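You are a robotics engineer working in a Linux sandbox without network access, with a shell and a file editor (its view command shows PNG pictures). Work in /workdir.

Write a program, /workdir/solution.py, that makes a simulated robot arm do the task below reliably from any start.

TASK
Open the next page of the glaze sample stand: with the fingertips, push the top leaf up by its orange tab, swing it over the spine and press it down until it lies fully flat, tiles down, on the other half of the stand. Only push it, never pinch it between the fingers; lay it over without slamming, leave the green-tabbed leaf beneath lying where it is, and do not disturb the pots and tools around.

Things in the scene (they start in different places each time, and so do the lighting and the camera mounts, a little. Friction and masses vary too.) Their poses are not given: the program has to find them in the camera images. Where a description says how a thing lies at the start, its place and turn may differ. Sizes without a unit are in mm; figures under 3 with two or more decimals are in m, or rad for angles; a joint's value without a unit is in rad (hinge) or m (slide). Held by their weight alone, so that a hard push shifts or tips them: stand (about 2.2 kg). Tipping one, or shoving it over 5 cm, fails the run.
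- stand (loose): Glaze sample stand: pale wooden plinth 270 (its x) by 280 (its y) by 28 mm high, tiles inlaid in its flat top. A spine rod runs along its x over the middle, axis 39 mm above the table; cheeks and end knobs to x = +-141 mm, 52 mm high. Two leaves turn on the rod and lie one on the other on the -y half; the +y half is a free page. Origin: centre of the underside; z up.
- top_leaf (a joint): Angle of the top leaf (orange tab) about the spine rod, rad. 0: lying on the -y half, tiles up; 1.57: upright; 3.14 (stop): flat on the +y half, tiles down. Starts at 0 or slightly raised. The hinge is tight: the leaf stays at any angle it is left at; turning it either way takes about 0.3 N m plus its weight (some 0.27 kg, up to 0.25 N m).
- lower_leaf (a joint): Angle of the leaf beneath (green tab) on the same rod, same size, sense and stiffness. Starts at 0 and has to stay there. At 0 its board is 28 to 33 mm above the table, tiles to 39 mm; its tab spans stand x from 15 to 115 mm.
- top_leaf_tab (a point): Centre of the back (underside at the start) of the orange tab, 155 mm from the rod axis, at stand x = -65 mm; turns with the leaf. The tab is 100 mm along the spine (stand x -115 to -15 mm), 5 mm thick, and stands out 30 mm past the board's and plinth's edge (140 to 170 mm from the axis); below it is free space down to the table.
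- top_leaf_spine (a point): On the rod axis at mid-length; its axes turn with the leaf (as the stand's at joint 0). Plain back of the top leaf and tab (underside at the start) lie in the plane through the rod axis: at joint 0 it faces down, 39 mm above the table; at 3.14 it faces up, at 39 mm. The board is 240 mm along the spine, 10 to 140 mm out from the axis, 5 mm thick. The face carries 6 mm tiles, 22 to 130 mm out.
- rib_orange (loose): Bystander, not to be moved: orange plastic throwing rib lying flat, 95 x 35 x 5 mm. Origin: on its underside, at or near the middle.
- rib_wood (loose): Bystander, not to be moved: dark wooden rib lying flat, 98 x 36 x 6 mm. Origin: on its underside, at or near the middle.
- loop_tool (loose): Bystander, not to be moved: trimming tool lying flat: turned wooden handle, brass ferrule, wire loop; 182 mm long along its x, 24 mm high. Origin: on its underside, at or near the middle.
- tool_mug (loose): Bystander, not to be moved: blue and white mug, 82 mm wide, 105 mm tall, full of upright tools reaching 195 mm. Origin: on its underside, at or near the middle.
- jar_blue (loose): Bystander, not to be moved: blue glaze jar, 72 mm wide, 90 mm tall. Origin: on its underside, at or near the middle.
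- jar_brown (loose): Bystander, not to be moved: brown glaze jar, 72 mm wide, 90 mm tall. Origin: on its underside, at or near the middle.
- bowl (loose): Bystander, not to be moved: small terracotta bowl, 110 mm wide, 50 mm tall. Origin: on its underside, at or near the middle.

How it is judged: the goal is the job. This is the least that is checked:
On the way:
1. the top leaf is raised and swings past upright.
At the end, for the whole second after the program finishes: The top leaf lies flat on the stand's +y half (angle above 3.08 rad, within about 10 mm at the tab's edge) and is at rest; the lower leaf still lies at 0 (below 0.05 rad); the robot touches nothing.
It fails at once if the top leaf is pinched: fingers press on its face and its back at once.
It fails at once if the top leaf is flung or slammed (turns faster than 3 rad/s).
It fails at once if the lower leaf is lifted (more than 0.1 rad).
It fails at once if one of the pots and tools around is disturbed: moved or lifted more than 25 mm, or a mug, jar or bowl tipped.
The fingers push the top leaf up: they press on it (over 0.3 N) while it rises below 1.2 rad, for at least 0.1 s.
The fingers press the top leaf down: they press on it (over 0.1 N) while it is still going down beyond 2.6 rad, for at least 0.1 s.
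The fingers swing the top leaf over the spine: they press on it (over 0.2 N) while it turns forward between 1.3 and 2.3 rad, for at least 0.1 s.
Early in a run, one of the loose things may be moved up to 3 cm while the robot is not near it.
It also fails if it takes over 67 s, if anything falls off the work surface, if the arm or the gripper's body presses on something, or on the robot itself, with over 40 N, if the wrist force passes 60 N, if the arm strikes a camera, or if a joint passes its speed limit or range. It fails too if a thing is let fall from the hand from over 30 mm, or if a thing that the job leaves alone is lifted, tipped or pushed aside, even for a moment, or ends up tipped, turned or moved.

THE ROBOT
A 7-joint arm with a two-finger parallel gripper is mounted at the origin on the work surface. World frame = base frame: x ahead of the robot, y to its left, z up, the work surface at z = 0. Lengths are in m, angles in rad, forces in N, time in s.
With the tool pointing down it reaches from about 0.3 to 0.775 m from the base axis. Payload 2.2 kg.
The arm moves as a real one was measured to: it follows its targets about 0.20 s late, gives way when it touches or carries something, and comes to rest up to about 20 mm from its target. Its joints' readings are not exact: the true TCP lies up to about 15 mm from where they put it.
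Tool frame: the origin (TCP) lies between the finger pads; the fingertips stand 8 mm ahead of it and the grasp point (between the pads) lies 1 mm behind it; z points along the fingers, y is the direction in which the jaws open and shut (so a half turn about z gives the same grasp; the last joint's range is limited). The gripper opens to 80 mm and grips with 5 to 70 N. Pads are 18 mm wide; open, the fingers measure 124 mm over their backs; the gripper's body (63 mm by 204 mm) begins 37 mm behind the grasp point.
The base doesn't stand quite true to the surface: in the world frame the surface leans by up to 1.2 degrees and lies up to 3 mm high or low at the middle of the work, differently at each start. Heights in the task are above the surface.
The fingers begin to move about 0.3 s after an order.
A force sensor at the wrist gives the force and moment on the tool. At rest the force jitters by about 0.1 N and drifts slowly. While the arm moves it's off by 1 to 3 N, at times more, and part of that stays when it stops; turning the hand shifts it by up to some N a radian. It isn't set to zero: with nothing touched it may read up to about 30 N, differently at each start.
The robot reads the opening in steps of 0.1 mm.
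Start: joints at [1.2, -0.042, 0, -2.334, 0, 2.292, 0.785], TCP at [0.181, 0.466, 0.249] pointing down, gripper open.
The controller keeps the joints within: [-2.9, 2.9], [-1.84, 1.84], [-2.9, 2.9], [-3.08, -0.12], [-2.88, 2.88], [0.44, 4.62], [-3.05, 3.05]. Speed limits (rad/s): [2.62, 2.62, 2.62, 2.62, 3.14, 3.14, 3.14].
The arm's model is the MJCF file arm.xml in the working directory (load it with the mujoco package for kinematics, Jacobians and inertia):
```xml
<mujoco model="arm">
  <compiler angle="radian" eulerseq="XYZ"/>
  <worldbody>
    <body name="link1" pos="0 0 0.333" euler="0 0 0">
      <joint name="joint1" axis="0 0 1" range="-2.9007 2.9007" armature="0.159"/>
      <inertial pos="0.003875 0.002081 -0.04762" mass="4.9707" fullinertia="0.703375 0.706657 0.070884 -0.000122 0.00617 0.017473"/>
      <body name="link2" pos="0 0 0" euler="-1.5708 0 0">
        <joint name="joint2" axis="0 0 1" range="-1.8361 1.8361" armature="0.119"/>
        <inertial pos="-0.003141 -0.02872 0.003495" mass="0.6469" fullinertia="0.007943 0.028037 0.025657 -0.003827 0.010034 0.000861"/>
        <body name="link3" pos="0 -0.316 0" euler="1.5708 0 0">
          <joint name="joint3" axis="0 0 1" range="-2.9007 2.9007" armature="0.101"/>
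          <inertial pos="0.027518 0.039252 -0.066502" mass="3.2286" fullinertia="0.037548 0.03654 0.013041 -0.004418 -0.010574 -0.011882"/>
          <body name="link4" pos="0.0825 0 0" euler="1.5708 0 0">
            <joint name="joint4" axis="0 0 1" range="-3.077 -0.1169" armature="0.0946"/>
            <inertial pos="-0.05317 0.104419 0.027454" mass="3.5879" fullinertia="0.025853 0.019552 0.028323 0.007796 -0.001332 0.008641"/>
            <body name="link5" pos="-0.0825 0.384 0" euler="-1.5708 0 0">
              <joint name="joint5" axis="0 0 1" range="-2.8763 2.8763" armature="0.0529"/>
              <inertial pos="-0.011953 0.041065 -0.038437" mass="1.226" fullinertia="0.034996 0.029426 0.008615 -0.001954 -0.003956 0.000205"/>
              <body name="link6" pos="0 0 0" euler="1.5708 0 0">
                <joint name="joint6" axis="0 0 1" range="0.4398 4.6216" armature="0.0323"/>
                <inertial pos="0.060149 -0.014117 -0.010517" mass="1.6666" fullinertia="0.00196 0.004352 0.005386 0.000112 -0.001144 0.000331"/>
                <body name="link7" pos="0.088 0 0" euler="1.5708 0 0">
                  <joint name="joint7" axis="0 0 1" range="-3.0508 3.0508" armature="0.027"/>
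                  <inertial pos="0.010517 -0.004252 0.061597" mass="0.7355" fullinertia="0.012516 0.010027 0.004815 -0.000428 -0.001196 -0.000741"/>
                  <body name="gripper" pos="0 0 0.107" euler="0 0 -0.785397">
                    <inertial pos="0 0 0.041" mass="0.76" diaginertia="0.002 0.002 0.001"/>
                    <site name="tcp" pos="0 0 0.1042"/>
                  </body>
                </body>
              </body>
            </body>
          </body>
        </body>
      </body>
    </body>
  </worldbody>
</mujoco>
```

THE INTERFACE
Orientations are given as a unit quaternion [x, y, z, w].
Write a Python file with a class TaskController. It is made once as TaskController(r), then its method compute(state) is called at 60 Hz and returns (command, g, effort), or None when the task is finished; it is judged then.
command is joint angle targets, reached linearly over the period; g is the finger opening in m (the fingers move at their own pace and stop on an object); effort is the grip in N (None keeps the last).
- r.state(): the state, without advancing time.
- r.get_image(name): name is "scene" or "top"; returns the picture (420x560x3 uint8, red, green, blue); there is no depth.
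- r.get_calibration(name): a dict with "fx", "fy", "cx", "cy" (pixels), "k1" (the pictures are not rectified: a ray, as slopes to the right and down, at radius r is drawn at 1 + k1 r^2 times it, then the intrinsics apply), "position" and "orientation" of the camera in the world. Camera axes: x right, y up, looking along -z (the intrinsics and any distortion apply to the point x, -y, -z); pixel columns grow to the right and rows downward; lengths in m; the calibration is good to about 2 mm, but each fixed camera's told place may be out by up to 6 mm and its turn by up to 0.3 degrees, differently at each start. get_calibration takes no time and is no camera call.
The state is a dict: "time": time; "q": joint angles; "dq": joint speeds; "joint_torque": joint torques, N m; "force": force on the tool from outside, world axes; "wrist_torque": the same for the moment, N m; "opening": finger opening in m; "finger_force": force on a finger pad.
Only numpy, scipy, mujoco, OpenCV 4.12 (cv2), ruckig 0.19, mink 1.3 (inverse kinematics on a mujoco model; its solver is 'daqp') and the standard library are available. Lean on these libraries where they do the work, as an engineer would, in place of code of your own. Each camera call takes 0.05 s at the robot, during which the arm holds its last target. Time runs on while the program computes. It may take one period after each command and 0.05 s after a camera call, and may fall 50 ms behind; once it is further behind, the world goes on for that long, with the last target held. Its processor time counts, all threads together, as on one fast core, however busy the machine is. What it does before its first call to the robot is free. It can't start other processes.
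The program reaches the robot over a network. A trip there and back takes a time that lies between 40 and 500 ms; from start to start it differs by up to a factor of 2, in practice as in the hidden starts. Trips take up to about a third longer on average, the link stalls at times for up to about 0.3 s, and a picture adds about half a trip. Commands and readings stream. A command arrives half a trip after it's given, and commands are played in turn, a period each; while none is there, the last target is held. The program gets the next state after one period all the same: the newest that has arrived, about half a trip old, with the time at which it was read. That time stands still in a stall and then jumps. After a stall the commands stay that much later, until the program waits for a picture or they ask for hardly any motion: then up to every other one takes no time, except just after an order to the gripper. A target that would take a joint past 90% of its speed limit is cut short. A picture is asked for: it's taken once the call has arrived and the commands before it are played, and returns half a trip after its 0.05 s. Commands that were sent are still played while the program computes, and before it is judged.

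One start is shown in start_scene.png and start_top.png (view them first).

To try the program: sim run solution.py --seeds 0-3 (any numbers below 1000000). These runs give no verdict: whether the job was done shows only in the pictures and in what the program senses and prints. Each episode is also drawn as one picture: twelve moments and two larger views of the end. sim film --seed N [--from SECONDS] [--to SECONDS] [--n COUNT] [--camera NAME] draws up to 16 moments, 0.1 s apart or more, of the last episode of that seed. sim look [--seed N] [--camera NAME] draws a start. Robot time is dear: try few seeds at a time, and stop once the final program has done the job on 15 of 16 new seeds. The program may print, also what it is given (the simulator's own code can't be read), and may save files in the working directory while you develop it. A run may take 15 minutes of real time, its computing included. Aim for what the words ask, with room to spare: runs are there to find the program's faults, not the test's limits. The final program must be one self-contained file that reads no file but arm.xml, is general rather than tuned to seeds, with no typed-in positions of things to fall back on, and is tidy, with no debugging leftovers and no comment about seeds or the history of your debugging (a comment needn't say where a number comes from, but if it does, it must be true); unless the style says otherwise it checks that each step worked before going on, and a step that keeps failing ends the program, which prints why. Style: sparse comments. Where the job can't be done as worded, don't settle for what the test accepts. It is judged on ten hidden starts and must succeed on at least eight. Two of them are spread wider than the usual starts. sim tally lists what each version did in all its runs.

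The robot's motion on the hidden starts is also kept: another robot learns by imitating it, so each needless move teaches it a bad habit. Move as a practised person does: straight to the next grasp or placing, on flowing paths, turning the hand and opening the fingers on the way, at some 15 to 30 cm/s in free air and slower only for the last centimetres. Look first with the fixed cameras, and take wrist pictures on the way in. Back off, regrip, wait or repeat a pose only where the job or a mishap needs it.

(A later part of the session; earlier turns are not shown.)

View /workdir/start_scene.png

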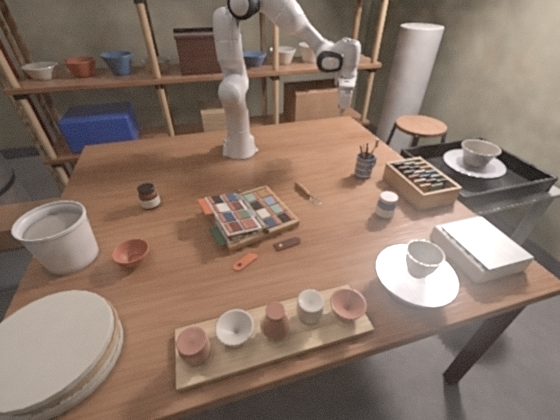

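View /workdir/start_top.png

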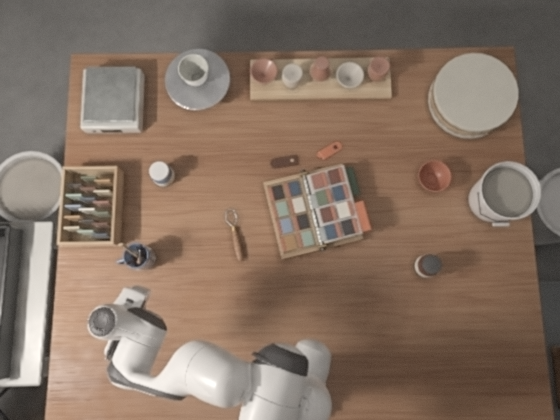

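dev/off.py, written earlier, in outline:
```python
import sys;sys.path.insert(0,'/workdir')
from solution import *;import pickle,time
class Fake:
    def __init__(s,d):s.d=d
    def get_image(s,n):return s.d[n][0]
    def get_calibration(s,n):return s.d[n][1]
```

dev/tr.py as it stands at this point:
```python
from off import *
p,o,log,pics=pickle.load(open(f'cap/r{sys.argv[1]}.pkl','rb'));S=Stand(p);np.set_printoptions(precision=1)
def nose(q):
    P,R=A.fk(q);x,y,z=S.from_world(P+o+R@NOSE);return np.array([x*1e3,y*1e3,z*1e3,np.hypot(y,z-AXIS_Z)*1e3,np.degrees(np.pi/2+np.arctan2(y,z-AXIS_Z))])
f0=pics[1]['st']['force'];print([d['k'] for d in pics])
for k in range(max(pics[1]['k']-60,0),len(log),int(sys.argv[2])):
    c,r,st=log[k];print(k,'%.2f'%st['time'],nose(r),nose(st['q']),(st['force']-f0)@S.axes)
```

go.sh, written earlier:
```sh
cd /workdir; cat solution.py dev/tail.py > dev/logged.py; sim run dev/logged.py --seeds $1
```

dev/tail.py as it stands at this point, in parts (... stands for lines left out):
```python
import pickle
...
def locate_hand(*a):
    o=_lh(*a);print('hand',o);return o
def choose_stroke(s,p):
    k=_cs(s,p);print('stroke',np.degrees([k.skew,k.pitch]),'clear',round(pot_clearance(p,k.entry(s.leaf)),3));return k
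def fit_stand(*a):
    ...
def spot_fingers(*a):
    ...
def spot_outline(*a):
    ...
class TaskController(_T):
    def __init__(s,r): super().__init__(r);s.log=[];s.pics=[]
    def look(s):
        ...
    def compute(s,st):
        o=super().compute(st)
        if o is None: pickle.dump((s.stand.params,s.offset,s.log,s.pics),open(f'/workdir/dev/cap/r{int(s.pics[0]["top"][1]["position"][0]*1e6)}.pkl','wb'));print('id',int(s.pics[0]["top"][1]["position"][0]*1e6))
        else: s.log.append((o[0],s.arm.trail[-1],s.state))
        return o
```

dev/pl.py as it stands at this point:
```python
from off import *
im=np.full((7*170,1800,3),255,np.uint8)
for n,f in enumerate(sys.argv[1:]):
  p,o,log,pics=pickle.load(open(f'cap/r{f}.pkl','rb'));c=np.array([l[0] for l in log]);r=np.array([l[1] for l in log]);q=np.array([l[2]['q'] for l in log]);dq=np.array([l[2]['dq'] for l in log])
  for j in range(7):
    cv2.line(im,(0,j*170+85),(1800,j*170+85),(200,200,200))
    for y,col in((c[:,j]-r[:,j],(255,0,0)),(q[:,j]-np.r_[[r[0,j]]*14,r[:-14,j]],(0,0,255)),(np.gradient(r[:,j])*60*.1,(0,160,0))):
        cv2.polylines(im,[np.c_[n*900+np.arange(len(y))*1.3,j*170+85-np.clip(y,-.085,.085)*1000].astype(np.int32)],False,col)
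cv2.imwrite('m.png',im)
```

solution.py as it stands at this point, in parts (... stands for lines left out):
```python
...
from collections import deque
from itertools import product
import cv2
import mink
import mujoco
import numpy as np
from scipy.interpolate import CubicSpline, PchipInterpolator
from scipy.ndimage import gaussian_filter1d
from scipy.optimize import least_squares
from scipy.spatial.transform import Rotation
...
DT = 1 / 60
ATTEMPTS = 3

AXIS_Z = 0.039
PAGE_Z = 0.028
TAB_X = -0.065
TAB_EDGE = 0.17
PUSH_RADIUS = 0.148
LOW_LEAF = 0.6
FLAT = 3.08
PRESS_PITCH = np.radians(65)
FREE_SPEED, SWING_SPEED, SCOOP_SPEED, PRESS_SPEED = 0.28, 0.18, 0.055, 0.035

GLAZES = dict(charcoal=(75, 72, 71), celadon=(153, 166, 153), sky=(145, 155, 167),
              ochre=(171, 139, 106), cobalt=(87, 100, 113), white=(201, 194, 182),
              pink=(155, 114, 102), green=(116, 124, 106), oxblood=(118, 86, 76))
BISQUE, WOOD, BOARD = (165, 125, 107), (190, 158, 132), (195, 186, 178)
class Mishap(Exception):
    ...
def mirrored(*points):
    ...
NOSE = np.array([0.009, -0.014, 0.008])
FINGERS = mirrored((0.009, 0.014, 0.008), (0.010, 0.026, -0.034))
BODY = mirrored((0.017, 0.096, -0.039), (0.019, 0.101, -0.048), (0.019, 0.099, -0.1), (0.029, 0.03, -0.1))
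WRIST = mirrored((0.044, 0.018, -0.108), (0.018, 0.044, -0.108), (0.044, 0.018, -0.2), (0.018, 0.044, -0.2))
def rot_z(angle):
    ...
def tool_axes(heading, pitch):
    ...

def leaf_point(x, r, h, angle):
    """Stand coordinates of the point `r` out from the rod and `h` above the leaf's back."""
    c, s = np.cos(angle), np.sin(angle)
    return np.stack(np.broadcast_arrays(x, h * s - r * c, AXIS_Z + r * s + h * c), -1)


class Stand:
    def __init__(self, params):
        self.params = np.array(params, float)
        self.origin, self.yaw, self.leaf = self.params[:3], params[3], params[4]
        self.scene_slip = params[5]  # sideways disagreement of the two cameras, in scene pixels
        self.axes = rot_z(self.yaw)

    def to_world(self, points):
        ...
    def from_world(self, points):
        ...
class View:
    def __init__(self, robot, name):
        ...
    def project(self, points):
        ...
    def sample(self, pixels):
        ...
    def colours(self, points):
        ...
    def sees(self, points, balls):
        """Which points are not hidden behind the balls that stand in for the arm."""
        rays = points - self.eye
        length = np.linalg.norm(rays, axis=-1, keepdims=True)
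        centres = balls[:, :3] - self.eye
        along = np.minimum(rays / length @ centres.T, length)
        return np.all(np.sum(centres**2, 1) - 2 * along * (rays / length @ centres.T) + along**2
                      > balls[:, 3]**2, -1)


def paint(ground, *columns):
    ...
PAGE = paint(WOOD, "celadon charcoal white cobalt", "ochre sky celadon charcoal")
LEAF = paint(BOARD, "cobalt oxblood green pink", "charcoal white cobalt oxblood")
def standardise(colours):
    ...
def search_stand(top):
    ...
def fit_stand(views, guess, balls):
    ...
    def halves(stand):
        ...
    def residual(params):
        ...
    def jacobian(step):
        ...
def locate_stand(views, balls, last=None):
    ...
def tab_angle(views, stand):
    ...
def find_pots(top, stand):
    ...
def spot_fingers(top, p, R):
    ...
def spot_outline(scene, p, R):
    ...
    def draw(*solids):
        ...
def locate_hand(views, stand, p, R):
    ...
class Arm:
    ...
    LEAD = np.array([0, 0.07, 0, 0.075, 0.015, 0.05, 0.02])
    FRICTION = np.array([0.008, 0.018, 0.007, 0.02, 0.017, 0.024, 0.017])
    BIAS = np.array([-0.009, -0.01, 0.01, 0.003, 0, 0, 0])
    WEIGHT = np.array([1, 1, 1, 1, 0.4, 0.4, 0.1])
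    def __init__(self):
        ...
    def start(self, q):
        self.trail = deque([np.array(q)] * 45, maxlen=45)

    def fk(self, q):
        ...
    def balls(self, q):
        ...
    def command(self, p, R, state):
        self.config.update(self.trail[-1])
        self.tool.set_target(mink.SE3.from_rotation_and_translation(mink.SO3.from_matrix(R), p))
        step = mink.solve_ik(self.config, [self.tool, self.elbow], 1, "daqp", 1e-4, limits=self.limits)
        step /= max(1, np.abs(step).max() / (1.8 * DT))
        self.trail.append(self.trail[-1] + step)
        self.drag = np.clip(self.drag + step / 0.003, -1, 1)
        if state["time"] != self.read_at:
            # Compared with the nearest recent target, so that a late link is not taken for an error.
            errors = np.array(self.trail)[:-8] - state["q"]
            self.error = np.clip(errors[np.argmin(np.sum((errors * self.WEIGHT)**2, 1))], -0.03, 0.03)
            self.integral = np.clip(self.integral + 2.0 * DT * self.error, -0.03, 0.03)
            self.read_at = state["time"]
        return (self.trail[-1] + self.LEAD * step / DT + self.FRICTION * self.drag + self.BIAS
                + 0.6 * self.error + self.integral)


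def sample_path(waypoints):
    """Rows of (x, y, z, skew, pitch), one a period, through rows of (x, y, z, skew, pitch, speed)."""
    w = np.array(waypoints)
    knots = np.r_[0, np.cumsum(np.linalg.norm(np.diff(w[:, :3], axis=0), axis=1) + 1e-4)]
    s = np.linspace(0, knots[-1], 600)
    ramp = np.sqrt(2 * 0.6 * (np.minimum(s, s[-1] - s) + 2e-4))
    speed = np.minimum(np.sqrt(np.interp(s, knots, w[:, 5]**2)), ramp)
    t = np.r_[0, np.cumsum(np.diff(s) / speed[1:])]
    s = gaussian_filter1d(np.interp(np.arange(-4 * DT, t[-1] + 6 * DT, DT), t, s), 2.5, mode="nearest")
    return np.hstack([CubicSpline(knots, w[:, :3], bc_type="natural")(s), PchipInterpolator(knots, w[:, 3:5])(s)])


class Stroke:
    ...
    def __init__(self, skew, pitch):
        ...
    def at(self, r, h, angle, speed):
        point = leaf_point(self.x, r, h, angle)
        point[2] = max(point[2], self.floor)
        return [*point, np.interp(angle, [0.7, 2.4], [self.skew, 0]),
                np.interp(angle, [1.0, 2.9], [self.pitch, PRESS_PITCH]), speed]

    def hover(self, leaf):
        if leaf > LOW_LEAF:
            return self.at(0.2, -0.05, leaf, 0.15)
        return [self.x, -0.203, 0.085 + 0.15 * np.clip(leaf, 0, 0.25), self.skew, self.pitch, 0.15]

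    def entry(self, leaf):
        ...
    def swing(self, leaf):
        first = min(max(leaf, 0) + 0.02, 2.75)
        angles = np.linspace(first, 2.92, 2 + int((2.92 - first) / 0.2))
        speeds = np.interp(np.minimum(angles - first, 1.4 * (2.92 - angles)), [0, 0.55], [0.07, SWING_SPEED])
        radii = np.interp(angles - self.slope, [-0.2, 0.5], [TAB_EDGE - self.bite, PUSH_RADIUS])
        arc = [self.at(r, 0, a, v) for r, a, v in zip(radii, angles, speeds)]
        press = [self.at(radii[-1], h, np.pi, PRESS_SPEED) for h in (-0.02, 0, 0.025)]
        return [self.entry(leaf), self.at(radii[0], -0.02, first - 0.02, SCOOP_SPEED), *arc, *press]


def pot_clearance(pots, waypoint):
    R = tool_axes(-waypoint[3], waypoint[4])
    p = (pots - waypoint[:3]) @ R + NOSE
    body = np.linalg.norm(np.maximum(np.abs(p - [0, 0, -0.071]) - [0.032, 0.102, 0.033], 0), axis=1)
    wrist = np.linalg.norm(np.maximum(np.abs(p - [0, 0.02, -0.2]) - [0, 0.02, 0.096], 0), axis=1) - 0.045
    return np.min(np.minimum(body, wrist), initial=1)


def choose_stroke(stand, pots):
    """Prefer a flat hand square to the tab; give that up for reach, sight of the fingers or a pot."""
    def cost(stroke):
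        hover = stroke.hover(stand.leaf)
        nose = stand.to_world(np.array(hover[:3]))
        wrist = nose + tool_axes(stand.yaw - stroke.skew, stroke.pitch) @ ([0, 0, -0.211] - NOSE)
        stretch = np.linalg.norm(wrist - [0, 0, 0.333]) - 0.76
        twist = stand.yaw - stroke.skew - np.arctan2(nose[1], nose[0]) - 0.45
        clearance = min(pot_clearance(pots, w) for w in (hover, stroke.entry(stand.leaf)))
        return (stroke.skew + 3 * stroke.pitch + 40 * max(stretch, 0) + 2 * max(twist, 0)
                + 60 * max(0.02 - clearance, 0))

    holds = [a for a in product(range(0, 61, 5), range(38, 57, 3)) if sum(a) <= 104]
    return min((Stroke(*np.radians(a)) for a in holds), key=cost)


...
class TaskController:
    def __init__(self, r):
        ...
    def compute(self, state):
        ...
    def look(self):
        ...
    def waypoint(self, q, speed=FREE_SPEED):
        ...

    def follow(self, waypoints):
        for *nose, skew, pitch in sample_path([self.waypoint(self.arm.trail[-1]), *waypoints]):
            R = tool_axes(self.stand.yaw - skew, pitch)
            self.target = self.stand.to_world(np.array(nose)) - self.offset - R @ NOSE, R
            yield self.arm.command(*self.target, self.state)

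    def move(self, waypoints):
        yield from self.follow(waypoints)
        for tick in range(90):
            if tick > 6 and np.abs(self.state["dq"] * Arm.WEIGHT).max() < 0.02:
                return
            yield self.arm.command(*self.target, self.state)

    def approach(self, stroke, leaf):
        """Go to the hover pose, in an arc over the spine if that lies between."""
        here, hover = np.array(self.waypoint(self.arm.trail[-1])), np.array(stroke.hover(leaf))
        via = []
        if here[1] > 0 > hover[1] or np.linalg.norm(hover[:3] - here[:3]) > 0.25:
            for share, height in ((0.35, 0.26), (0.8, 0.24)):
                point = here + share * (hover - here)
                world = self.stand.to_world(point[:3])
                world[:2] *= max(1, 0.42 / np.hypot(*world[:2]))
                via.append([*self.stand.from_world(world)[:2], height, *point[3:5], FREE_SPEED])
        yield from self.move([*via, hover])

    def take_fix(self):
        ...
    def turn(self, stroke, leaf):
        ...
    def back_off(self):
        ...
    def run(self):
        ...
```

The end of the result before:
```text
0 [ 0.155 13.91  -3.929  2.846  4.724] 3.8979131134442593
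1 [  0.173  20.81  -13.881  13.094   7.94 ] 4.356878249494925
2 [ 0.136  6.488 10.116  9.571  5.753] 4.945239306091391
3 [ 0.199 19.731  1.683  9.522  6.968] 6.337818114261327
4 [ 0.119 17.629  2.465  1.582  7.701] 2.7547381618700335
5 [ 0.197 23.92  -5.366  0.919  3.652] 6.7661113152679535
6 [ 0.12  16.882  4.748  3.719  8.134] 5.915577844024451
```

```bash
cd /workdir; python - <<'E'
s=open('solution.py').read()
a=s.index('    LEAD = ');b=s.index('    WEIGHT =')
s=s[:a]+'''    LAG = 0.13
    LEAD = np.array([0, 0.07, 0, 0.08, 0.01, 0.03, 0.02])
    FRICTION = np.array([0.012, 0.019, 0.006, 0.019, 0.017, 0.023, 0.016])
    BIAS = np.array([-0.005, -0.012, 0.01, 0.002, 0.002, -0.003, 0.003])
    GAIN, RESET, BAND = 0.4, 1.2, 0.001
'''+s[b:]
s=s.replace("""        self.trail = deque([np.array(q)] * 45, maxlen=45)""","""        self.goal = np.array(q)
        self.trail = deque([self.goal] * 30, maxlen=30)""")
a=s.index("        self.config.update(self.trail[-1])");b=s.index("def sample_path")
s=s[:a]+'''        self.config.update(self.goal)
        self.tool.set_target(mink.SE3.from_rotation_and_translation(mink.SO3.from_matrix(R), p))
        step = mink.solve_ik(self.config, [self.tool, self.elbow], 1, "daqp", 1e-4, limits=self.limits)
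        step /= max(1, np.abs(step).max() / (1.8 * DT))
        self.goal = self.goal + step
        expected = (self.goal - self.trail[-1]) * DT / self.LAG
        self.trail.append(self.trail[-1] + expected)
        self.drag = np.clip(self.drag + expected / self.BAND, -1, 1)
        if state["time"] != self.read_at:
            # Compared with the nearest recent pose, so that a late link is not taken for an error.
            errors = np.array(self.trail)[:-3] - state["q"]
            self.error = np.clip(errors[np.argmin(np.sum((errors * self.WEIGHT)**2, 1))], -0.03, 0.03)
            self.integral = np.clip(self.integral + self.RESET * DT * self.error, -0.03, 0.03)
            self.read_at = state["time"]
        return (self.goal + self.LEAD * step / DT + self.FRICTION * self.drag + self.BIAS
                + self.GAIN * self.error + self.integral)


'''+s[b:]
s=s.replace("self.arm.trail[-1]","self.arm.goal")
s=s.replace("""        return [*point, np.interp(angle, [0.7, 2.4], [self.skew, 0]),
                np.interp(angle, [1.0, 2.9], [self.pitch, PRESS_PITCH]), speed]""","""        turned = 0.5 - 0.5 * np.cos(np.interp(angle, [0.5, 2.9], [0, np.pi]))
        return [*point, (1 - turned) * self.skew, self.pitch + turned * (PRESS_PITCH - self.pitch), speed]""")
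open('solution.py','w').write(s)
E
sed -i 's/s.arm.trail\[-1\]/s.arm.goal/' dev/tail.py
cd dev; cat > cl.py <<'E'
from off import *
from multiprocessing import Pool
from scipy.spatial import cKDTree
J=np.load('joint.npy')
def run(a):
    (Arm.GAIN,Arm.RESET,Arm.BAND),seed=a;g=np.random.default_rng(seed);a_,b,o,m,dl=J.T.copy();b*=g.uniform(.75,1.25,7);o+=g.normal(0,.004,7);a_*=g.uniform(.9,1.1,7);dl+=g.uniform(-1,4)
    T=TaskController(None);T.stand=Stand([g.uniform(.48,.64),g.uniform(-.08,.1),0,g.uniform(-.5,.4),0,0]);k=choose_stroke(T.stand,np.zeros((0,3)))
    q=np.array([1.2,-.037,0,-2.338,0,2.292,.785]);v=q*0;T.arm.start(q);T.state=dict(q=q,dq=v,time=0);C=[q]*20;N=[];G=[];marks=[]
    def prog():
        yield from T.approach(k,0);marks.append(len(N));yield from T.follow(k.swing(0))
    for i,c in enumerate(prog()):
        C.append(c);h=DT/2
        for s in(0,.5):
            H=np.array(C[-20:]);u=np.array([np.interp(18.5+s-dl[j],np.arange(20),H[:,j]) for j in range(7)]);w=m*v+h*(u-q-o);v=np.sign(w)*np.maximum(abs(w)-h*b,0)/(m+h*a_);q=q+h*v
        T.state=dict(q=q,dq=v,time=i+1);N.append(T.waypoint(q)[:3]);G.append(T.waypoint(T.arm.goal)[:3])
    N=np.array(N)[marks[0]:];G=np.array(G)[marks[0]:];G=np.linspace(G[:-1],G[1:],5).reshape(-1,3);e=cKDTree(G).query(N)[0]*1e3;e2=cKDTree(G[:,1:]).query(N[:,1:])[0]*1e3
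    return marks[0]/60,e2[45:120].max(),e2[120:].max(),e.max(),np.abs(np.diff(N,2,axis=0)).mean()*3600
with Pool(4) as P:
  for par in eval(sys.argv[1]):
    r=np.array(P.map(run,[(par,s) for s in range(12)]));print(par,r.mean(0),r.max(0),flush=True)
E
OMP_NUM_THREADS=1 python cl.py "[(0,0,.001),(.4,1.2,.001),(.4,1.2,.003),(.4,1.2,.0003),(.8,1.2,.001),(.8,2.5,.001),(1.2,2,.001),(.4,2.5,.001),(.8,.5,.001)]"
```

```text
(0, 0, 0.001) [4.106 5.437 6.144 8.236 0.101] [ 4.383  8.777  9.924 12.074  0.107]
(0.4, 1.2, 0.001) [4.114 3.822 3.27  5.478 0.105] [4.45  7.609 4.841 7.628 0.111]
(0.4, 1.2, 0.003) [4.115 3.74  4.239 6.468 0.114] [4.45  7.859 5.802 9.21  0.122]
(0.4, 1.2, 0.0003) [4.117 3.942 3.106 5.162 0.101] [4.45  7.42  4.644 7.437 0.107]
(0.8, 1.2, 0.001) [4.108 3.807 2.861 5.158 0.107] [4.45  7.356 4.337 7.358 0.115]
(0.8, 2.5, 0.001) [4.122 4.271 2.885 5.41  0.109] [4.483 7.662 4.709 7.711 0.118]
(1.2, 2, 0.001) [4.147 3.978 3.236 5.332 0.116] [4.467 6.977 5.662 6.98  0.134]
(0.4, 2.5, 0.001) [4.125 4.509 3.101 5.908 0.107] [4.483 8.26  5.447 8.281 0.116]
(0.8, 0.5, 0.001) [4.103 3.907 3.176 5.356 0.106] [4.433 7.097 4.717 7.159 0.115]
```

```bash
cd /workdir; python - <<'E'
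s=open('solution.py').read()
s=s.replace("GAIN, RESET, BAND = 0.4, 1.2, 0.001","GAIN, INTEGRAL_GAIN, REVERSAL = 0.6, 1.2, 0.0005").replace("self.RESET","self.INTEGRAL_GAIN").replace("self.BAND","self.REVERSAL")
s=s.replace("FLAT = 3.08\n","SEEN_FLAT = 3.02\n")
s=s.replace("[self.x, -0.203, 0.085 + 0.15","[self.x, -0.208, 0.095 + 0.15")
s=s.replace("""        first = min(max(leaf, 0) + 0.02, 2.75)
""","""        first = leaf + 0.02
""")
s=s.replace("""        return [self.entry(leaf), self.at(radii[0], -0.02, first - 0.02, SCOOP_SPEED), *arc, *press]
""","""        past_edge = [self.at(TAB_EDGE + 0.022, 0.012, leaf, 0.12)] if leaf <= LOW_LEAF else []
        return [*past_edge, self.entry(leaf), self.at(radii[0], -0.02, leaf, SCOOP_SPEED), *arc, *press]
""")
s=s.replace("0.15 * np.clip(leaf, 0, 0.25)","0.15 * min(leaf, 0.3)")
s=s.replace("def choose_stroke(stand, pots):","def choose_stroke(stand, pots, failed=()):")
s=s.replace("""                + 60 * max(0.02 - clearance, 0))
""","""                + 60 * max(0.025 - clearance, 0) + sum(abs(stroke.skew - f.skew) < 0.15 for f in failed))
""")
s=s.replace("""class Stand:
""","""def polar(point):
    \"\"\"Distance from the rod and leaf angle of a point in stand coordinates.\"\"\"
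    y, z = point[1], point[2] - AXIS_Z
    return np.hypot(y, z), np.pi / 2 + np.arctan2(y, z)


class Stand:
""")
s=s.replace("""        self.origin, self.yaw, self.leaf = self.params[:3], params[3], params[4]
""","""        self.origin, self.yaw, self.leaf = self.params[:3], params[3], params[4]
""")
s=s.replace("""        along = np.minimum(rays / length @ centres.T, length)
        return np.all(np.sum(centres**2, 1) - 2 * along * (rays / length @ centres.T) + along**2
                      > balls[:, 3]**2, -1)
""","""        depth = rays / length @ centres.T
        miss = np.sum(centres**2, 1) - depth**2 + np.maximum(depth - length, 0)**2
        return np.all(miss > balls[:, 3]**2, -1)
""")
a=s.index("    def move(self, waypoints):")
s=s[:a]+'''    def settle(self):
        for tick in range(90):
            if tick > 4 and np.abs(self.state["dq"] * Arm.WEIGHT).max() < 0.03:
                return
            yield self.arm.command(*self.target, self.state)

    def survey(self):
        """Find the stand and return the pots on the tab's side."""
        for tries_left in reversed(range(ATTEMPTS)):
            views = self.look()
            try:
                self.stand = locate_stand(views, self.arm.balls(self.state["q"]))
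                return find_pots(views[0], self.stand)
            except Mishap:
                if not tries_left:
                    raise

    def approach(self, hover):
        """From the start, high over the mug and the stand and wide of the robot's base."""
        here, via = np.array(self.waypoint(self.arm.goal)), []
        for share, height in ((0.35, 0.26), (0.75, 0.23)):
            point = here + share * (hover - here)
            world = self.stand.to_world(point[:3])
            world[:2] *= max(1, 0.42 / np.hypot(*world[:2]))
            via.append([*self.stand.from_world(world)[:2], height, *point[3:5], FREE_SPEED])
        yield from self.follow([*via, hover])

    def circle_back(self, stroke, leaf):
        """Return behind the leaf on an arc outside its reach."""
        angles = np.arange(polar(self.waypoint(self.arm.goal))[1] - 0.15, max(leaf, 0.7), -0.4)
        yield from self.follow([*(stroke.at(0.23, 0, a, 0.22) for a in angles), stroke.hover(leaf)])

    def take_fix(self):
        yield from self.settle()
        views = self.look()
        self.stand = locate_stand(views, self.arm.balls(self.state["q"]), self.stand)
        self.offset = locate_hand(views, self.stand, *self.arm.fk(self.state["q"]))

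    def turn(self, stroke, leaf):
        """Scoop, swing and press, checking by feel that the leaf comes along and meets its stop."""
        rest = self.state["force"]
        recent, lifting, before_stop = deque(maxlen=4), [], deque(maxlen=12)
        for command in self.follow(stroke.swing(leaf)):
            yield command
            recent.append((self.state["force"] - rest) @ self.stand.axes)
            force = np.mean(recent, 0)
            radius, angle = polar(self.waypoint(self.state["q"]))
            if angle < 2.93 or not before_stop:
                before_stop.append(force[2])
                if np.linalg.norm(force) > 15:
                    raise Mishap("the hand met something in its way")
            else:
                pressing = force[2] - np.mean(before_stop)
                stopped = np.abs(self.state["dq"][[1, 3]]).max() < 0.03
                if pressing > (4.5 if stopped else 12):
                    return
            if leaf <= LOW_LEAF and radius < TAB_EDGE:
                if leaf + 0.1 < angle < leaf + 0.5:
                    lifting.append(-force[1] * np.sin(angle) - force[2] * np.cos(angle))
                elif angle > leaf + 0.5 and lifting and np.mean(lifting) < 0.7:
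                    raise Mishap("the fingers do not feel the leaf")
        raise Mishap("the leaf did not come down on the stand")

    def withdraw(self):
        x, y, z, skew, pitch, _ = self.waypoint(self.state["q"])
        radius, angle = polar([x, y, z])
        if angle > 2.6:
            away = [[x, y - 0.003, z + 0.03], [x, y - 0.025, z + 0.1]]
        else:
            away = [leaf_point(x, max(radius, TAB_EDGE + 0.03), 0, max(angle - 0.1, -0.03))]
        yield from self.follow([[*point, skew, pitch, 0.2] for point in away])

    def run(self):
        self.arm.start(self.state["q"])
        pots = self.stand_pots = self.survey()
        stroke, failed = choose_stroke(self.stand, pots), []
        leaf = max(self.stand.leaf, 0)
        yield from self.approach(stroke.hover(leaf))
        while True:
            try:
                if leaf <= LOW_LEAF:
                    yield from self.take_fix()
                    leaf = np.clip(self.stand.leaf, 0, LOW_LEAF)
                yield from self.turn(stroke, leaf)
                trouble = None
            except Mishap as why:
                trouble = why
            yield from self.withdraw()
            seen = tab_angle(self.look(), self.stand)
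            if trouble is None and seen > SEEN_FLAT:
                print(f"The leaf is pressed to its stop and seen at {seen:.2f} rad.")
                return
            print(f"Not done: {trouble or 'the leaf is not flat'}; the leaf is seen at {seen:.2f} rad.")
            failed.append(stroke)
            if len(failed) == ATTEMPTS:
                raise Mishap(f"{ATTEMPTS} attempts failed")
            leaf = np.clip(seen, 0, 2.7)
            if leaf <= LOW_LEAF:
                stroke = choose_stroke(self.stand, pots, failed)
            yield from self.circle_back(stroke, leaf)
'''
s=s.replace("pots = self.stand_pots = self.survey()","pots = self.survey()")
open('solution.py','w').write(s)
E
sed -i 's/def choose_stroke(s,p):/def choose_stroke(s,p,*a):/; s/k=_cs(s,p)/k=_cs(s,p,*a)/' dev/tail.py
(cd dev; OMP_NUM_THREADS=1 python mock.py "[(0,38),(20,38),(30,50),(45,56),(60,44)]"); for s in 73 83 92 44; do bash dev/go.sh $s; done
```

```text
0 38 fail [] body 12 (nom 20) plinth 7 w 1.4 Fxy 6.8 nom 3.6
20 38 fail [] body 6 (nom 15) plinth 8 w 1.4 Fxy 8.9 nom 3.1
30 50 fail [] body 9 (nom 18) plinth 16 w 1.4 Fxy 9.1 nom 3.3
45 56 fail [] body 7 (nom 16) plinth 23 w 1.4 Fxy 13.0 nom 6.9
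60 44 fail [] body 6 (nom 16) plinth 15 w 1.4 Fxy 14.5 nom 3.9
seed 73: ran (13.77 s, 0.39 s of it while the program computed)
  peaks (forces smoothed over 0.04 s; joint_speed as a share of its limit): {'wrist_N': 11.82, 'joint_speed': 0.41}
  printed:
    stand [ 0.6158  0.04    0.0023  0.8056  0.0423 -0.11  ] 0.46
    stroke [60. 38.] clear 0.083
    stand [ 0.6158  0.0399  0.0023  0.8058  0.0415 -0.1149] 0.46
    fingers 0.91 outline 0.9 [ 0.25 -1.25] hand [0.0038 0.0081 0.004 ]
    The leaf is pressed to its stop and seen at 3.14 rad.
    id 133117
seed 73 drawn, picture: /workdir/pics/film_15_73.png
1 run
seed 83: ran (12.7 s, 0.57 s of it while the program computed)
  peaks (forces smoothed over 0.04 s; joint_speed as a share of its limit): {'wrist_N': 25.22, 'joint_speed': 0.5}
  printed:
    stand [ 0.4263 -0.1207  0.0076 -0.0581  0.031  -2.3217] 0.41
    stroke [50. 38.] clear 0.0
    stand [ 0.4263 -0.1209  0.0076 -0.0568  0.0288 -2.284 ] 0.47
    fingers 0.84 outline 0.92 [-3.5  -4.25] hand [0.0166 0.0235 0.0183]
    Not done: the hand met something in its way; the leaf is seen at 0.06 rad.
    stroke [60. 38.] clear 0.0
    stand [ 0.4263 -0.1207  0.0077 -0.0581  0.0307 -2.3263] 0.41
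    fingers 0.7 outline 0.92 [-1.5  -4.25] hand [0.012  0.0149 0.0189]
    Not done: the hand met something in its way; the leaf is seen at 0.06 rad.
    stroke [40. 38.] clear -0.017
    stand [ 0.4263 -0.1207  0.0076 -0.0583  0.0299 -2.3317] 0.42
    fingers 0.8 outline 0.93 [-2.25 -3.5 ] hand [0.0133 0.0175 0.0153]
    Not done: the hand met something in its way; the leaf is seen at 0.06 rad.
    Giving up: 3 attempts failed.
    id 152521
seed 83 drawn, picture: /workdir/pics/film_16_83.png
1 run
seed 92: ran (26.45 s, 0.65 s of it while the program computed)
  peaks (forces smoothed over 0.04 s; joint_speed as a share of its limit): {'wrist_N': 10.25, 'joint_speed': 0.5}
  printed:
    stand [ 0.6475 -0.1294  0.0023  0.1414 -0.0117 -0.6363] 0.39
    stroke [20. 50.] clear 0.0
    stand [ 0.6476 -0.1294  0.0022  0.1412 -0.0119 -0.6225] 0.41
    fingers 0.94 outline 0.93 [-1.5  -0.75] hand [-0.0044  0.0168  0.0025]
    Not done: the fingers do not feel the leaf; the leaf is seen at 0.01 rad.
    stroke [60. 38.] clear -0.0
    stand [ 0.6473 -0.1291  0.0023  0.1351 -0.012  -0.6619] 0.4
    fingers 0.87 outline 0.92 [-1.75 -0.5 ] hand [-0.0051  0.0163  0.0016]
    Not done: the leaf is not flat; the leaf is seen at 0.02 rad.
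    stroke [30. 47.] clear -0.002
    stand [ 0.6467 -0.1278  0.0022  0.1211 -0.0048 -0.6556] 0.41
    fingers 0.92 outline 0.93 [-1.25 -0.25] hand [-0.0049  0.016   0.0008]
    Not done: the fingers do not feel the leaf; the leaf is seen at 0.02 rad.
    Giving up: 3 attempts failed.
    id 151544
seed 92 drawn, picture: /workdir/pics/film_17_92.png
1 run
seed 44: ran (20.37 s, 0.6 s of it while the program computed)
  peaks (forces smoothed over 0.04 s; joint_speed as a share of its limit): {'wrist_N': 19.59, 'joint_speed': 0.53}
  printed:
    stand [ 0.5275 -0.1096 -0.0051  0.5231  0.0438 -0.5516] 0.42
    stroke [15. 56.] clear 0.014
    stand [ 0.5276 -0.1096 -0.0051  0.5225  0.0441 -0.5576] 0.46
    fingers 0.64 outline 0.96 [-1.5  1. ] Not done: the cameras do not agree on where the hand is; the leaf is seen at 0.07 rad.
    stroke [60. 38.] clear -0.002
    stand [ 0.5276 -0.1096 -0.0051  0.523   0.044  -0.5418] 0.46
    fingers 0.93 outline 0.92 [-2.  1.] hand [ 0.014   0.0182 -0.0038]
    Not done: the hand met something in its way; the leaf is seen at 0.07 rad.
    stroke [35. 47.] clear -0.002
    stand [ 0.5276 -0.1096 -0.0051  0.523   0.044  -0.5418] 0.46
    fingers 0.93 outline 0.92 [0.25 1.  ] hand [ 0.0038  0.0027 -0.0035]
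    The leaf is pressed to its stop and seen at 3.13 rad.
    id 177229
seed 44 drawn, picture: /workdir/pics/film_18_44.png
1 run
```

```bash
cd /workdir/dev; cat > v7.py <<'E'
from off import *
rows=[]
for f in sys.argv[1:]:
  p,o,log,pics=pickle.load(open(f'cap/r{f}.pkl','rb'));S=Stand(p);row=[]
  for d,n in((pics[0],'top'),(pics[1],'top'),(pics[1],'scene'),(pics[2],'scene'),(pics[-1],'top')):
    v=View(Fake(d),n);u=v.project(S.to_world(np.array([-.065,-.22,.04]))).round().astype(int)
    row.append(cv2.resize(d[n][0][u[1]-50:u[1]+50,u[0]-50:u[0]+50],None,fx=4,fy=4,interpolation=cv2.INTER_CUBIC))
  rows.append(np.hstack(row))
cv2.imwrite('m.png',np.vstack(rows)[...,::-1])
E
python v7.py 152521 151544 177229; python tr.py 152521 8 | head -24;  python tr.py 151544 8 | head -32; python tr.py 177229 8 | sed -n 1,50p
```

View /workdir/dev/m.png

```text
[0, 261, 327, 385, 441, 505, 550]
201 3.83 [ -62.6 -142.1  162.5  188.2   41. ] [ -45.7 -101.9  195.1  186.5   56.9] [-0.9  1.4  0.1]
209 3.98 [ -71.1 -160.   145.   191.9   33.5] [ -54.2 -125.2  175.9  185.5   47.6] [-0.3 -0.1  0.8]
217 4.10 [ -78.7 -175.7  129.3  197.5   27.2] [ -61.8 -143.7  159.5  187.5   40. ] [ 0.6 -0.  -0.5]
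225 4.23 [ -83.8 -186.   118.8  202.4   23.2] [ -69.9 -161.9  143.   192.5   32.7] [0.4 0.7 0.9]
233 4.38 [ -85.5 -189.4  115.4  204.2   22. ] [ -78.2 -178.5  127.9  199.4   26.5] [-0.6 -0.3 -0.6]
241 4.51 [ -85.7 -189.8  115.   204.5   21.8] [ -83.8 -188.1  118.8  204.3   23. ] [-0.5 -0.4 -0.8]
249 4.64 [ -85.7 -189.8  115.   204.5   21.8] [ -84.9 -191.2  116.   206.1   21.9] [-0.1 -0.3 -0.2]
257 4.78 [ -85.7 -189.8  115.   204.5   21.8] [ -82.5 -190.2  116.7  205.5   22.2] [0.2 0.3 0.2]
265 5.22 [ -86.  -190.   114.3  204.4   21.6] [ -86.6 -196.6  114.2  210.5   20.9] [ 0.   0.1 -0.3]
273 5.36 [ -88.8 -191.8  106.5  203.3   19.4] [ -86.  -196.   114.2  210.    21. ] [ 0.  -0.2  0.3]
281 5.49 [ -94.5 -195.3   88.9  201.5   14.3] [ -85.  -193.4  112.1  206.8   20.7] [0.3 0.3 0.4]
289 5.62 [ -99.5 -197.9   65.2  199.6    7.5] [ -88.5 -192.5  102.5  202.7   18.3] [0.3 0.3 0.5]
297 5.76 [-101.1 -197.9   45.3  198.     1.8] [ -95.9 -196.    83.5  201.    12.8] [-0.4  0.7 -0.1]
305 5.89 [-100.6 -198.7   47.1  198.8    2.3] [ -97.3 -203.7   79.2  207.6   11.2] [-4.   6.6 24.1]
313 6.03 [ -98.3 -202.2   56.2  203.     4.9] [ -95.9 -204.3   78.6  208.1   11. ] [-5.7  5.  21.4]
321 6.16 [ -96.8 -204.6   62.3  206.     6.5] [ -95.4 -205.1   79.   208.9   11. ] [-1.2  2.6  5.6]
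329 6.54 [ -96.7 -204.8   62.8  206.2    6.6] [ -91.1 -205.6   81.1  209.9   11.6] [-1.3  0.5  5.8]
337 6.67 [ -97.2 -206.1   67.7  208.     7.9] [ -91.1 -205.7   81.1  209.9   11.6] [-1.6  1.1  4.7]
345 6.81 [ -98.7 -209.7   82.1  214.1   11.6] [ -90.8 -205.8   81.1  210.    11.6] [ 1.   1.7 12.1]
353 6.94 [-100.2 -213.4   96.3  220.9   15. ] [ -91.6 -207.8   81.8  212.2   11.6] [1.9 0.3 2.9]
361 7.08 [-100.7 -214.5  100.9  223.3   16.1] [ -98.9 -210.2   83.4  214.9   11.9] [-0.   0.3 -1.1]
369 7.21 [-100.7 -214.6  101.   223.3   16.1] [-105.7 -213.2   89.3  219.    13.3] [-0.9  0.8 -0.4]
377 7.34 [-100.7 -214.6  101.   223.3   16.1] [-105.3 -215.8   95.5  223.1   14.7] [-0.2  0.2  0. ]
[0, 280, 477, 576, 970, 1162, 1364]
220 4.12 [-108.8 -151.5  128.9  176.1   30.7] [-121.9 -112.6  156.2  162.6   46.1] [ 0.2 -0.4  0.3]
228 4.25 [-101.2 -169.8  115.1  186.    24.1] [-115.1 -134.5  140.9  168.8   37.2] [0.  0.1 0.8]
236 4.38 [ -94.6 -185.1  103.4  196.    19.2] [-107.8 -154.1  126.6  177.3   29.6] [ 0.1  0.2 -0.2]
244 4.52 [ -91.2 -193.1   97.3  201.7   16.8] [-100.8 -171.5  113.5  187.    23.5] [-0.5  0.   0.6]
252 4.64 [ -90.4 -194.9   95.9  203.    16.3] [ -97.6 -183.1  102.8  193.9   19.2] [-0.2 -0.1 -0.4]
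260 4.78 [ -90.4 -195.    95.8  203.1   16.3] [ -96.7 -188.7   95.8  197.1   16.7] [-0.5  0.2 -0.4]
268 4.92 [ -90.4 -195.    95.8  203.1   16.3] [ -94.3 -190.6   95.4  198.8   16.5] [-0.4  0.2  0.1]
276 5.05 [ -90.4 -195.    95.8  203.1   16.3] [ -91.9 -191.4   98.6  200.5   17.3] [-0.1  0.1  0.9]
284 5.48 [ -90.4 -195.    95.1  203.    16. ] [ -92.  -191.3   97.1  200.    16.9] [-0.2  0.  -0. ]
292 5.62 [ -89.9 -195.9   86.5  201.6   13.6] [ -92.  -191.4   97.   200.    16.9] [-0.3 -0.1  0.2]
300 5.74 [ -88.9 -197.    67.6  199.     8.3] [ -90.6 -194.4   95.5  202.5   16.2] [-0.4  0.1  1.3]
308 5.88 [ -88.4 -196.    46.7  196.1    2.2] [ -88.9 -199.    84.5  204.1   12.9] [ 0.2 -0.8  2. ]
316 6.02 [ -88.4 -192.7   30.9  192.8   -2.4] [ -87.7 -194.6   64.5  196.3    7.5] [-0.9 -0.9  0.5]
324 6.15 [ -88.5 -186.9   20.5  187.8   -5.7] [ -83.3 -185.    43.3  185.1    1.3] [ 0.3  0.3 -0.5]
332 6.28 [ -88.7 -179.7   15.4  181.3   -7.5] [ -82.4 -177.    27.4  177.4   -3.7] [0.9 1.6 2.9]
340 6.42 [ -88.9 -171.8   14.1  173.6   -8.3] [ -84.8 -172.1   14.3  173.9   -8.2] [-1.4  1.4  2.9]
348 6.55 [ -89.  -164.3   15.6  166.    -8.1] [ -81.6 -175.3   18.5  176.4   -6.7] [-0.3 -0.7 -0.3]
356 6.68 [ -89.1 -160.1   20.3  161.2   -6.7] [ -79.7 -174.    27.4  174.3   -3.8] [ 0.2 -0.1  0.3]
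364 6.82 [ -89.1 -159.8   28.1  160.2   -3.9] [ -79.6 -166.6   30.8  166.8   -2.8] [0.1 0.1 0.7]
372 6.95 [ -89.1 -161.5   38.1  161.6   -0.3] [ -79.9 -161.7   30.3  161.9   -3.1] [ 1.2 -1.8 -0.4]
380 7.08 [ -89.1 -162.3   49.   162.6    3.5] [ -83.7 -162.    31.8  162.2   -2.6] [ 1.6 -0.6 -1.8]
388 7.21 [ -89.1 -160.8   60.8  162.3    7.7] [ -91.  -166.8   36.9  166.8   -0.7] [-0.   0.3 -0.6]
396 7.35 [ -89.2 -157.4   74.1  161.3   12.6] [ -97.2 -172.7   49.2  173.     3.4] [-0.2 -0.3  0.2]
404 7.48 [ -89.3 -152.7   90.   161.    18.5] [ -94.9 -166.8   64.4  168.8    8.7] [-0.7 -0.6 -0.2]
412 7.61 [ -89.4 -145.2  108.1  160.8   25.5] [ -86.2 -153.5   79.2  158.7   14.7] [ 0.7  0.8 -0.2]
420 7.75 [ -89.7 -133.6  127.5  160.2   33.5] [ -81.7 -142.9   96.5  154.    21.9] [ 0.9  0.9 -0.2]
428 7.88 [ -89.9 -120.6  143.8  159.8   41. ] [ -84.9 -138.6  114.5  157.8   28.6] [-0.1 -0.7  0.4]
436 8.01 [ -89.7 -123.4  142.8  161.2   40.1] [ -88.1 -132.5  132.5  162.1   35.2] [-1.6  1.   0.8]
444 8.15 [ -88.6 -135.5  138.2  168.    36.2] [ -85.8 -126.5  145.5  165.3   40.1] [-0.2  0.3  1.8]
452 8.28 [ -86.7 -156.7  130.3  181.3   30.2] [ -87.1 -126.8  142.4  163.6   39.2] [-0.1  2.1  1.1]
460 8.42 [ -85.  -175.8  123.1  194.9   25.6] [ -93.2 -145.5  129.6  171.4   31.9] [0.3 1.6 0.6]
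[0, 301, 331, 404, 507, 595, 991]
241 4.53 [ -84.3 -206.8   98.7  215.2   16.1] [ -81.7 -159.5  134.7  186.    31. ] [-0.1  0.   0.2]
249 4.67 [ -84.3 -207.5   98.2  215.8   15.9] [ -85.5 -180.2  121.6  198.2   24.6] [-0.8 -0.9 -0.5]
257 4.81 [ -84.3 -207.5   98.2  215.8   15.9] [ -89.9 -195.8  107.   207.3   19.2] [-0.8 -0.7 -0.1]
265 4.93 [ -84.3 -207.5   98.2  215.8   15.9] [ -92.3 -201.1   96.7  209.2   16. ] [-0.7 -0.4 -0.7]
273 5.07 [ -84.3 -207.5   98.2  215.8   15.9] [ -91.1 -201.9   92.   208.7   14.7] [-0.5 -0.1 -0.2]
281 5.21 [ -84.3 -207.5   98.2  215.8   15.9] [ -87.4 -202.1   93.7  209.4   15.2] [-0.5  0.3  0.2]
289 5.34 [ -84.3 -207.5   98.2  215.8   15.9] [ -84.5 -204.2   97.5  212.4   16. ] [-0.2  0.2  0.2]
297 5.47 [ -84.3 -207.5   98.2  215.8   15.9] [ -83.3 -206.7  100.2  215.5   16.5] [-0.3  0.1 -0.2]
305 6.13 [ -84.3 -207.7   97.6  215.8   15.8] [ -83.9 -206.8   98.3  215.1   16. ] [-0.5 -0.2  0.2]
313 6.27 [ -84.2 -209.3   90.6  215.6   13.8] [ -83.9 -206.8   98.3  215.1   16. ] [-0.5 -0.1  0. ]
321 6.40 [ -83.9 -211.8   80.3  215.8   11. ] [ -83.6 -208.    97.4  216.    15.7] [-0.7 -0.   0.7]
329 6.53 [ -83.9 -212.3   78.   215.9   10.4] [ -81.3 -212.9   90.9  219.1   13.7] [-0.4 -0.4  0.7]
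337 6.91 [ -84.4 -212.1   79.3  215.9   10.8] [ -80.7 -213.4   78.5  217.    10.5] [-0.7  0.1  0.1]
345 7.04 [ -88.  -210.4   88.1  216.1   13.1] [ -79.9 -214.4   79.8  218.2   10.8] [-0.3 -0.2  1.4]
353 7.17 [ -92.1 -208.4   98.1  216.6   15.8] [ -75.2 -207.8   81.3  212.    11.5] [ 1.5 -0.1  0.5]
361 7.31 [ -93.5 -207.5  102.   216.9   16.9] [ -75.7 -205.2   85.7  210.5   12.8] [-0.   1.2 -1.6]
369 7.44 [ -93.5 -207.5  102.   216.9   16.9] [ -93.2 -220.7   99.3  228.8   15.3] [-3.4 -0.9 -0.3]
377 7.58 [ -93.5 -207.5  102.   216.9   16.9] [-111.  -223.9  110.1  234.9   17.6] [-3.5 -1.2  0.9]
385 7.71 [ -93.5 -207.5  102.   216.9   16.9] [-106.  -216.5  110.7  228.1   18.3] [-1.8 -0.7  0.5]
393 7.84 [ -93.5 -207.5  102.   216.9   16.9] [ -91.8 -208.4  105.1  218.6   17.6] [-0.   0.  -0.6]
401 7.97 [ -93.5 -207.5  102.   216.9   16.9] [ -80.  -201.9  103.   211.8   17.6] [ 0.2  0.3 -0.2]
409 8.45 [ -94.2 -207.2  101.1  216.4   16.7] [ -90.8 -209.1  103.7  218.9   17.2] [-1.2 -0.4 -0.1]
417 8.59 [-100.1 -205.2   93.2  212.2   14.8] [ -89.2 -206.9  103.7  216.8   17.4] [-0.6 -0.4  0.6]
425 8.72 [-110.  -201.6   76.1  205.    10.4] [ -91.1 -200.5   96.   208.5   15.9] [ 0.8 -0.8  0.8]
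433 8.85 [-115.2 -199.3   55.7  200.     4.8] [-106.3 -194.5   74.6  197.7   10.4] [-0.8  0.8  0.1]
441 8.98 [-115.9 -197.7   38.2  197.7   -0.2] [-122.1 -193.    52.5  193.4    4. ] [-2.6  2.2  9. ]
449 9.12 [-115.3 -194.1   26.1  194.5   -3.8] [-127.2 -198.9   41.   198.9    0.6] [-2.  -0.4  0.9]
457 9.25 [-114.8 -188.6   20.4  189.5   -5.6] [-121.  -202.6   38.7  202.6   -0.1] [-2.8 -2.1  2.6]
465 9.39 [-114.5 -181.7   19.6  182.8   -6.1] [-105.9 -187.5   29.3  187.8   -3. ] [ 0.  -0.9  1.1]
473 9.52 [-114.4 -178.2   20.6  179.1   -5.9] [-100.5 -179.1   21.6  179.9   -5.5] [-1.4 -0.6 -0.1]
481 9.65 [-111.9 -183.5   22.8  184.2   -5. ] [-101.3 -181.6   25.9  182.1   -4.1] [-1.  -0.2  0.3]
489 9.78 [-105.8 -196.4   28.4  196.7   -3.1] [-102.8 -185.5   30.7  185.7   -2.6] [-1.6 -0.3  0.7]
497 9.92 [-101.2 -206.3   32.5  206.4   -1.8] [-102.9 -188.2   33.   188.3   -1.8] [-1.5  0.2  0.5]
505 10.05 [-100.3 -208.2   33.4  208.3   -1.5] [-101.3 -195.9   33.7  196.    -1.5] [-1.3 -0.2  1.2]
513 10.45 [-100.5 -208.4   34.8  208.4   -1.1] [ -98.8 -201.1   30.6  201.2   -2.4] [-1.4  0.6  1.3]
521 10.57 [-102.6 -209.5   44.9  209.6    1.6] [ -98.5 -202.    31.5  202.2   -2.1] [-1.7  1.1  0.9]
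529 10.71 [-106.6 -211.8   65.2  213.4    7. ] [ -98.  -207.1   39.   207.1    0. ] [-1.4  0.9 -2.3]
537 10.84 [-111.1 -214.4   88.2  219.9   12.9] [ -98.3 -220.5   66.1  222.2    7. ] [-1.1 -0.5 -0.7]
545 10.97 [-113.9 -215.9  102.   224.9   16.3] [-104.5 -226.3  100.3  234.5   15.1] [-1.6 -1.9  1.9]
553 11.12 [-114.6 -216.3  105.8  226.4   17.2] [-110.4 -222.   120.4  236.5   20.1] [-1.5 -0.4  1.6]
561 11.24 [-114.6 -216.3  105.9  226.4   17.2] [-110.1 -215.7  120.1  230.4   20.6] [-0.8  0.1  1. ]
569 11.38 [-114.6 -216.3  105.9  226.4   17.2] [-107.  -211.2  113.4  223.9   19.4] [ 0.1  0.3 -0.2]
577 11.52 [-114.6 -216.3  105.9  226.4   17.2] [-110.  -211.1  108.5  222.3   18.2] [ 0.2  0.2 -0.5]
585 11.64 [-114.6 -216.3  105.9  226.4   17.2] [-118.6 -216.8  109.3  227.9   18. ] [-0.1 -0.4 -1.2]
593 11.78 [-114.6 -216.3  105.9  226.4   17.2] [-127.  -222.8  111.1  234.2   17.9] [-1.5 -1.2  0.2]
601 12.22 [-113.9 -215.2  104.6  225.    16.9] [-116.  -217.7  111.   229.3   18.3] [-0.5 -0.3 -0.1]
609 12.36 [-109.3 -208.4   96.5  216.2   15.4] [-117.5 -218.   109.8  229.2   18. ] [-0.6 -1.2  1.9]
617 12.49 [-102.  -197.6   79.6  201.7   11.6] [-116.3 -211.5   98.8  219.8   15.8] [-1.6 -0.2  0.2]
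625 12.62 [ -97.9 -191.2   58.8  192.2    5.9] [-106.1 -199.3   82.3  204.    12.3] [-0.6  0.1  1.1]
```

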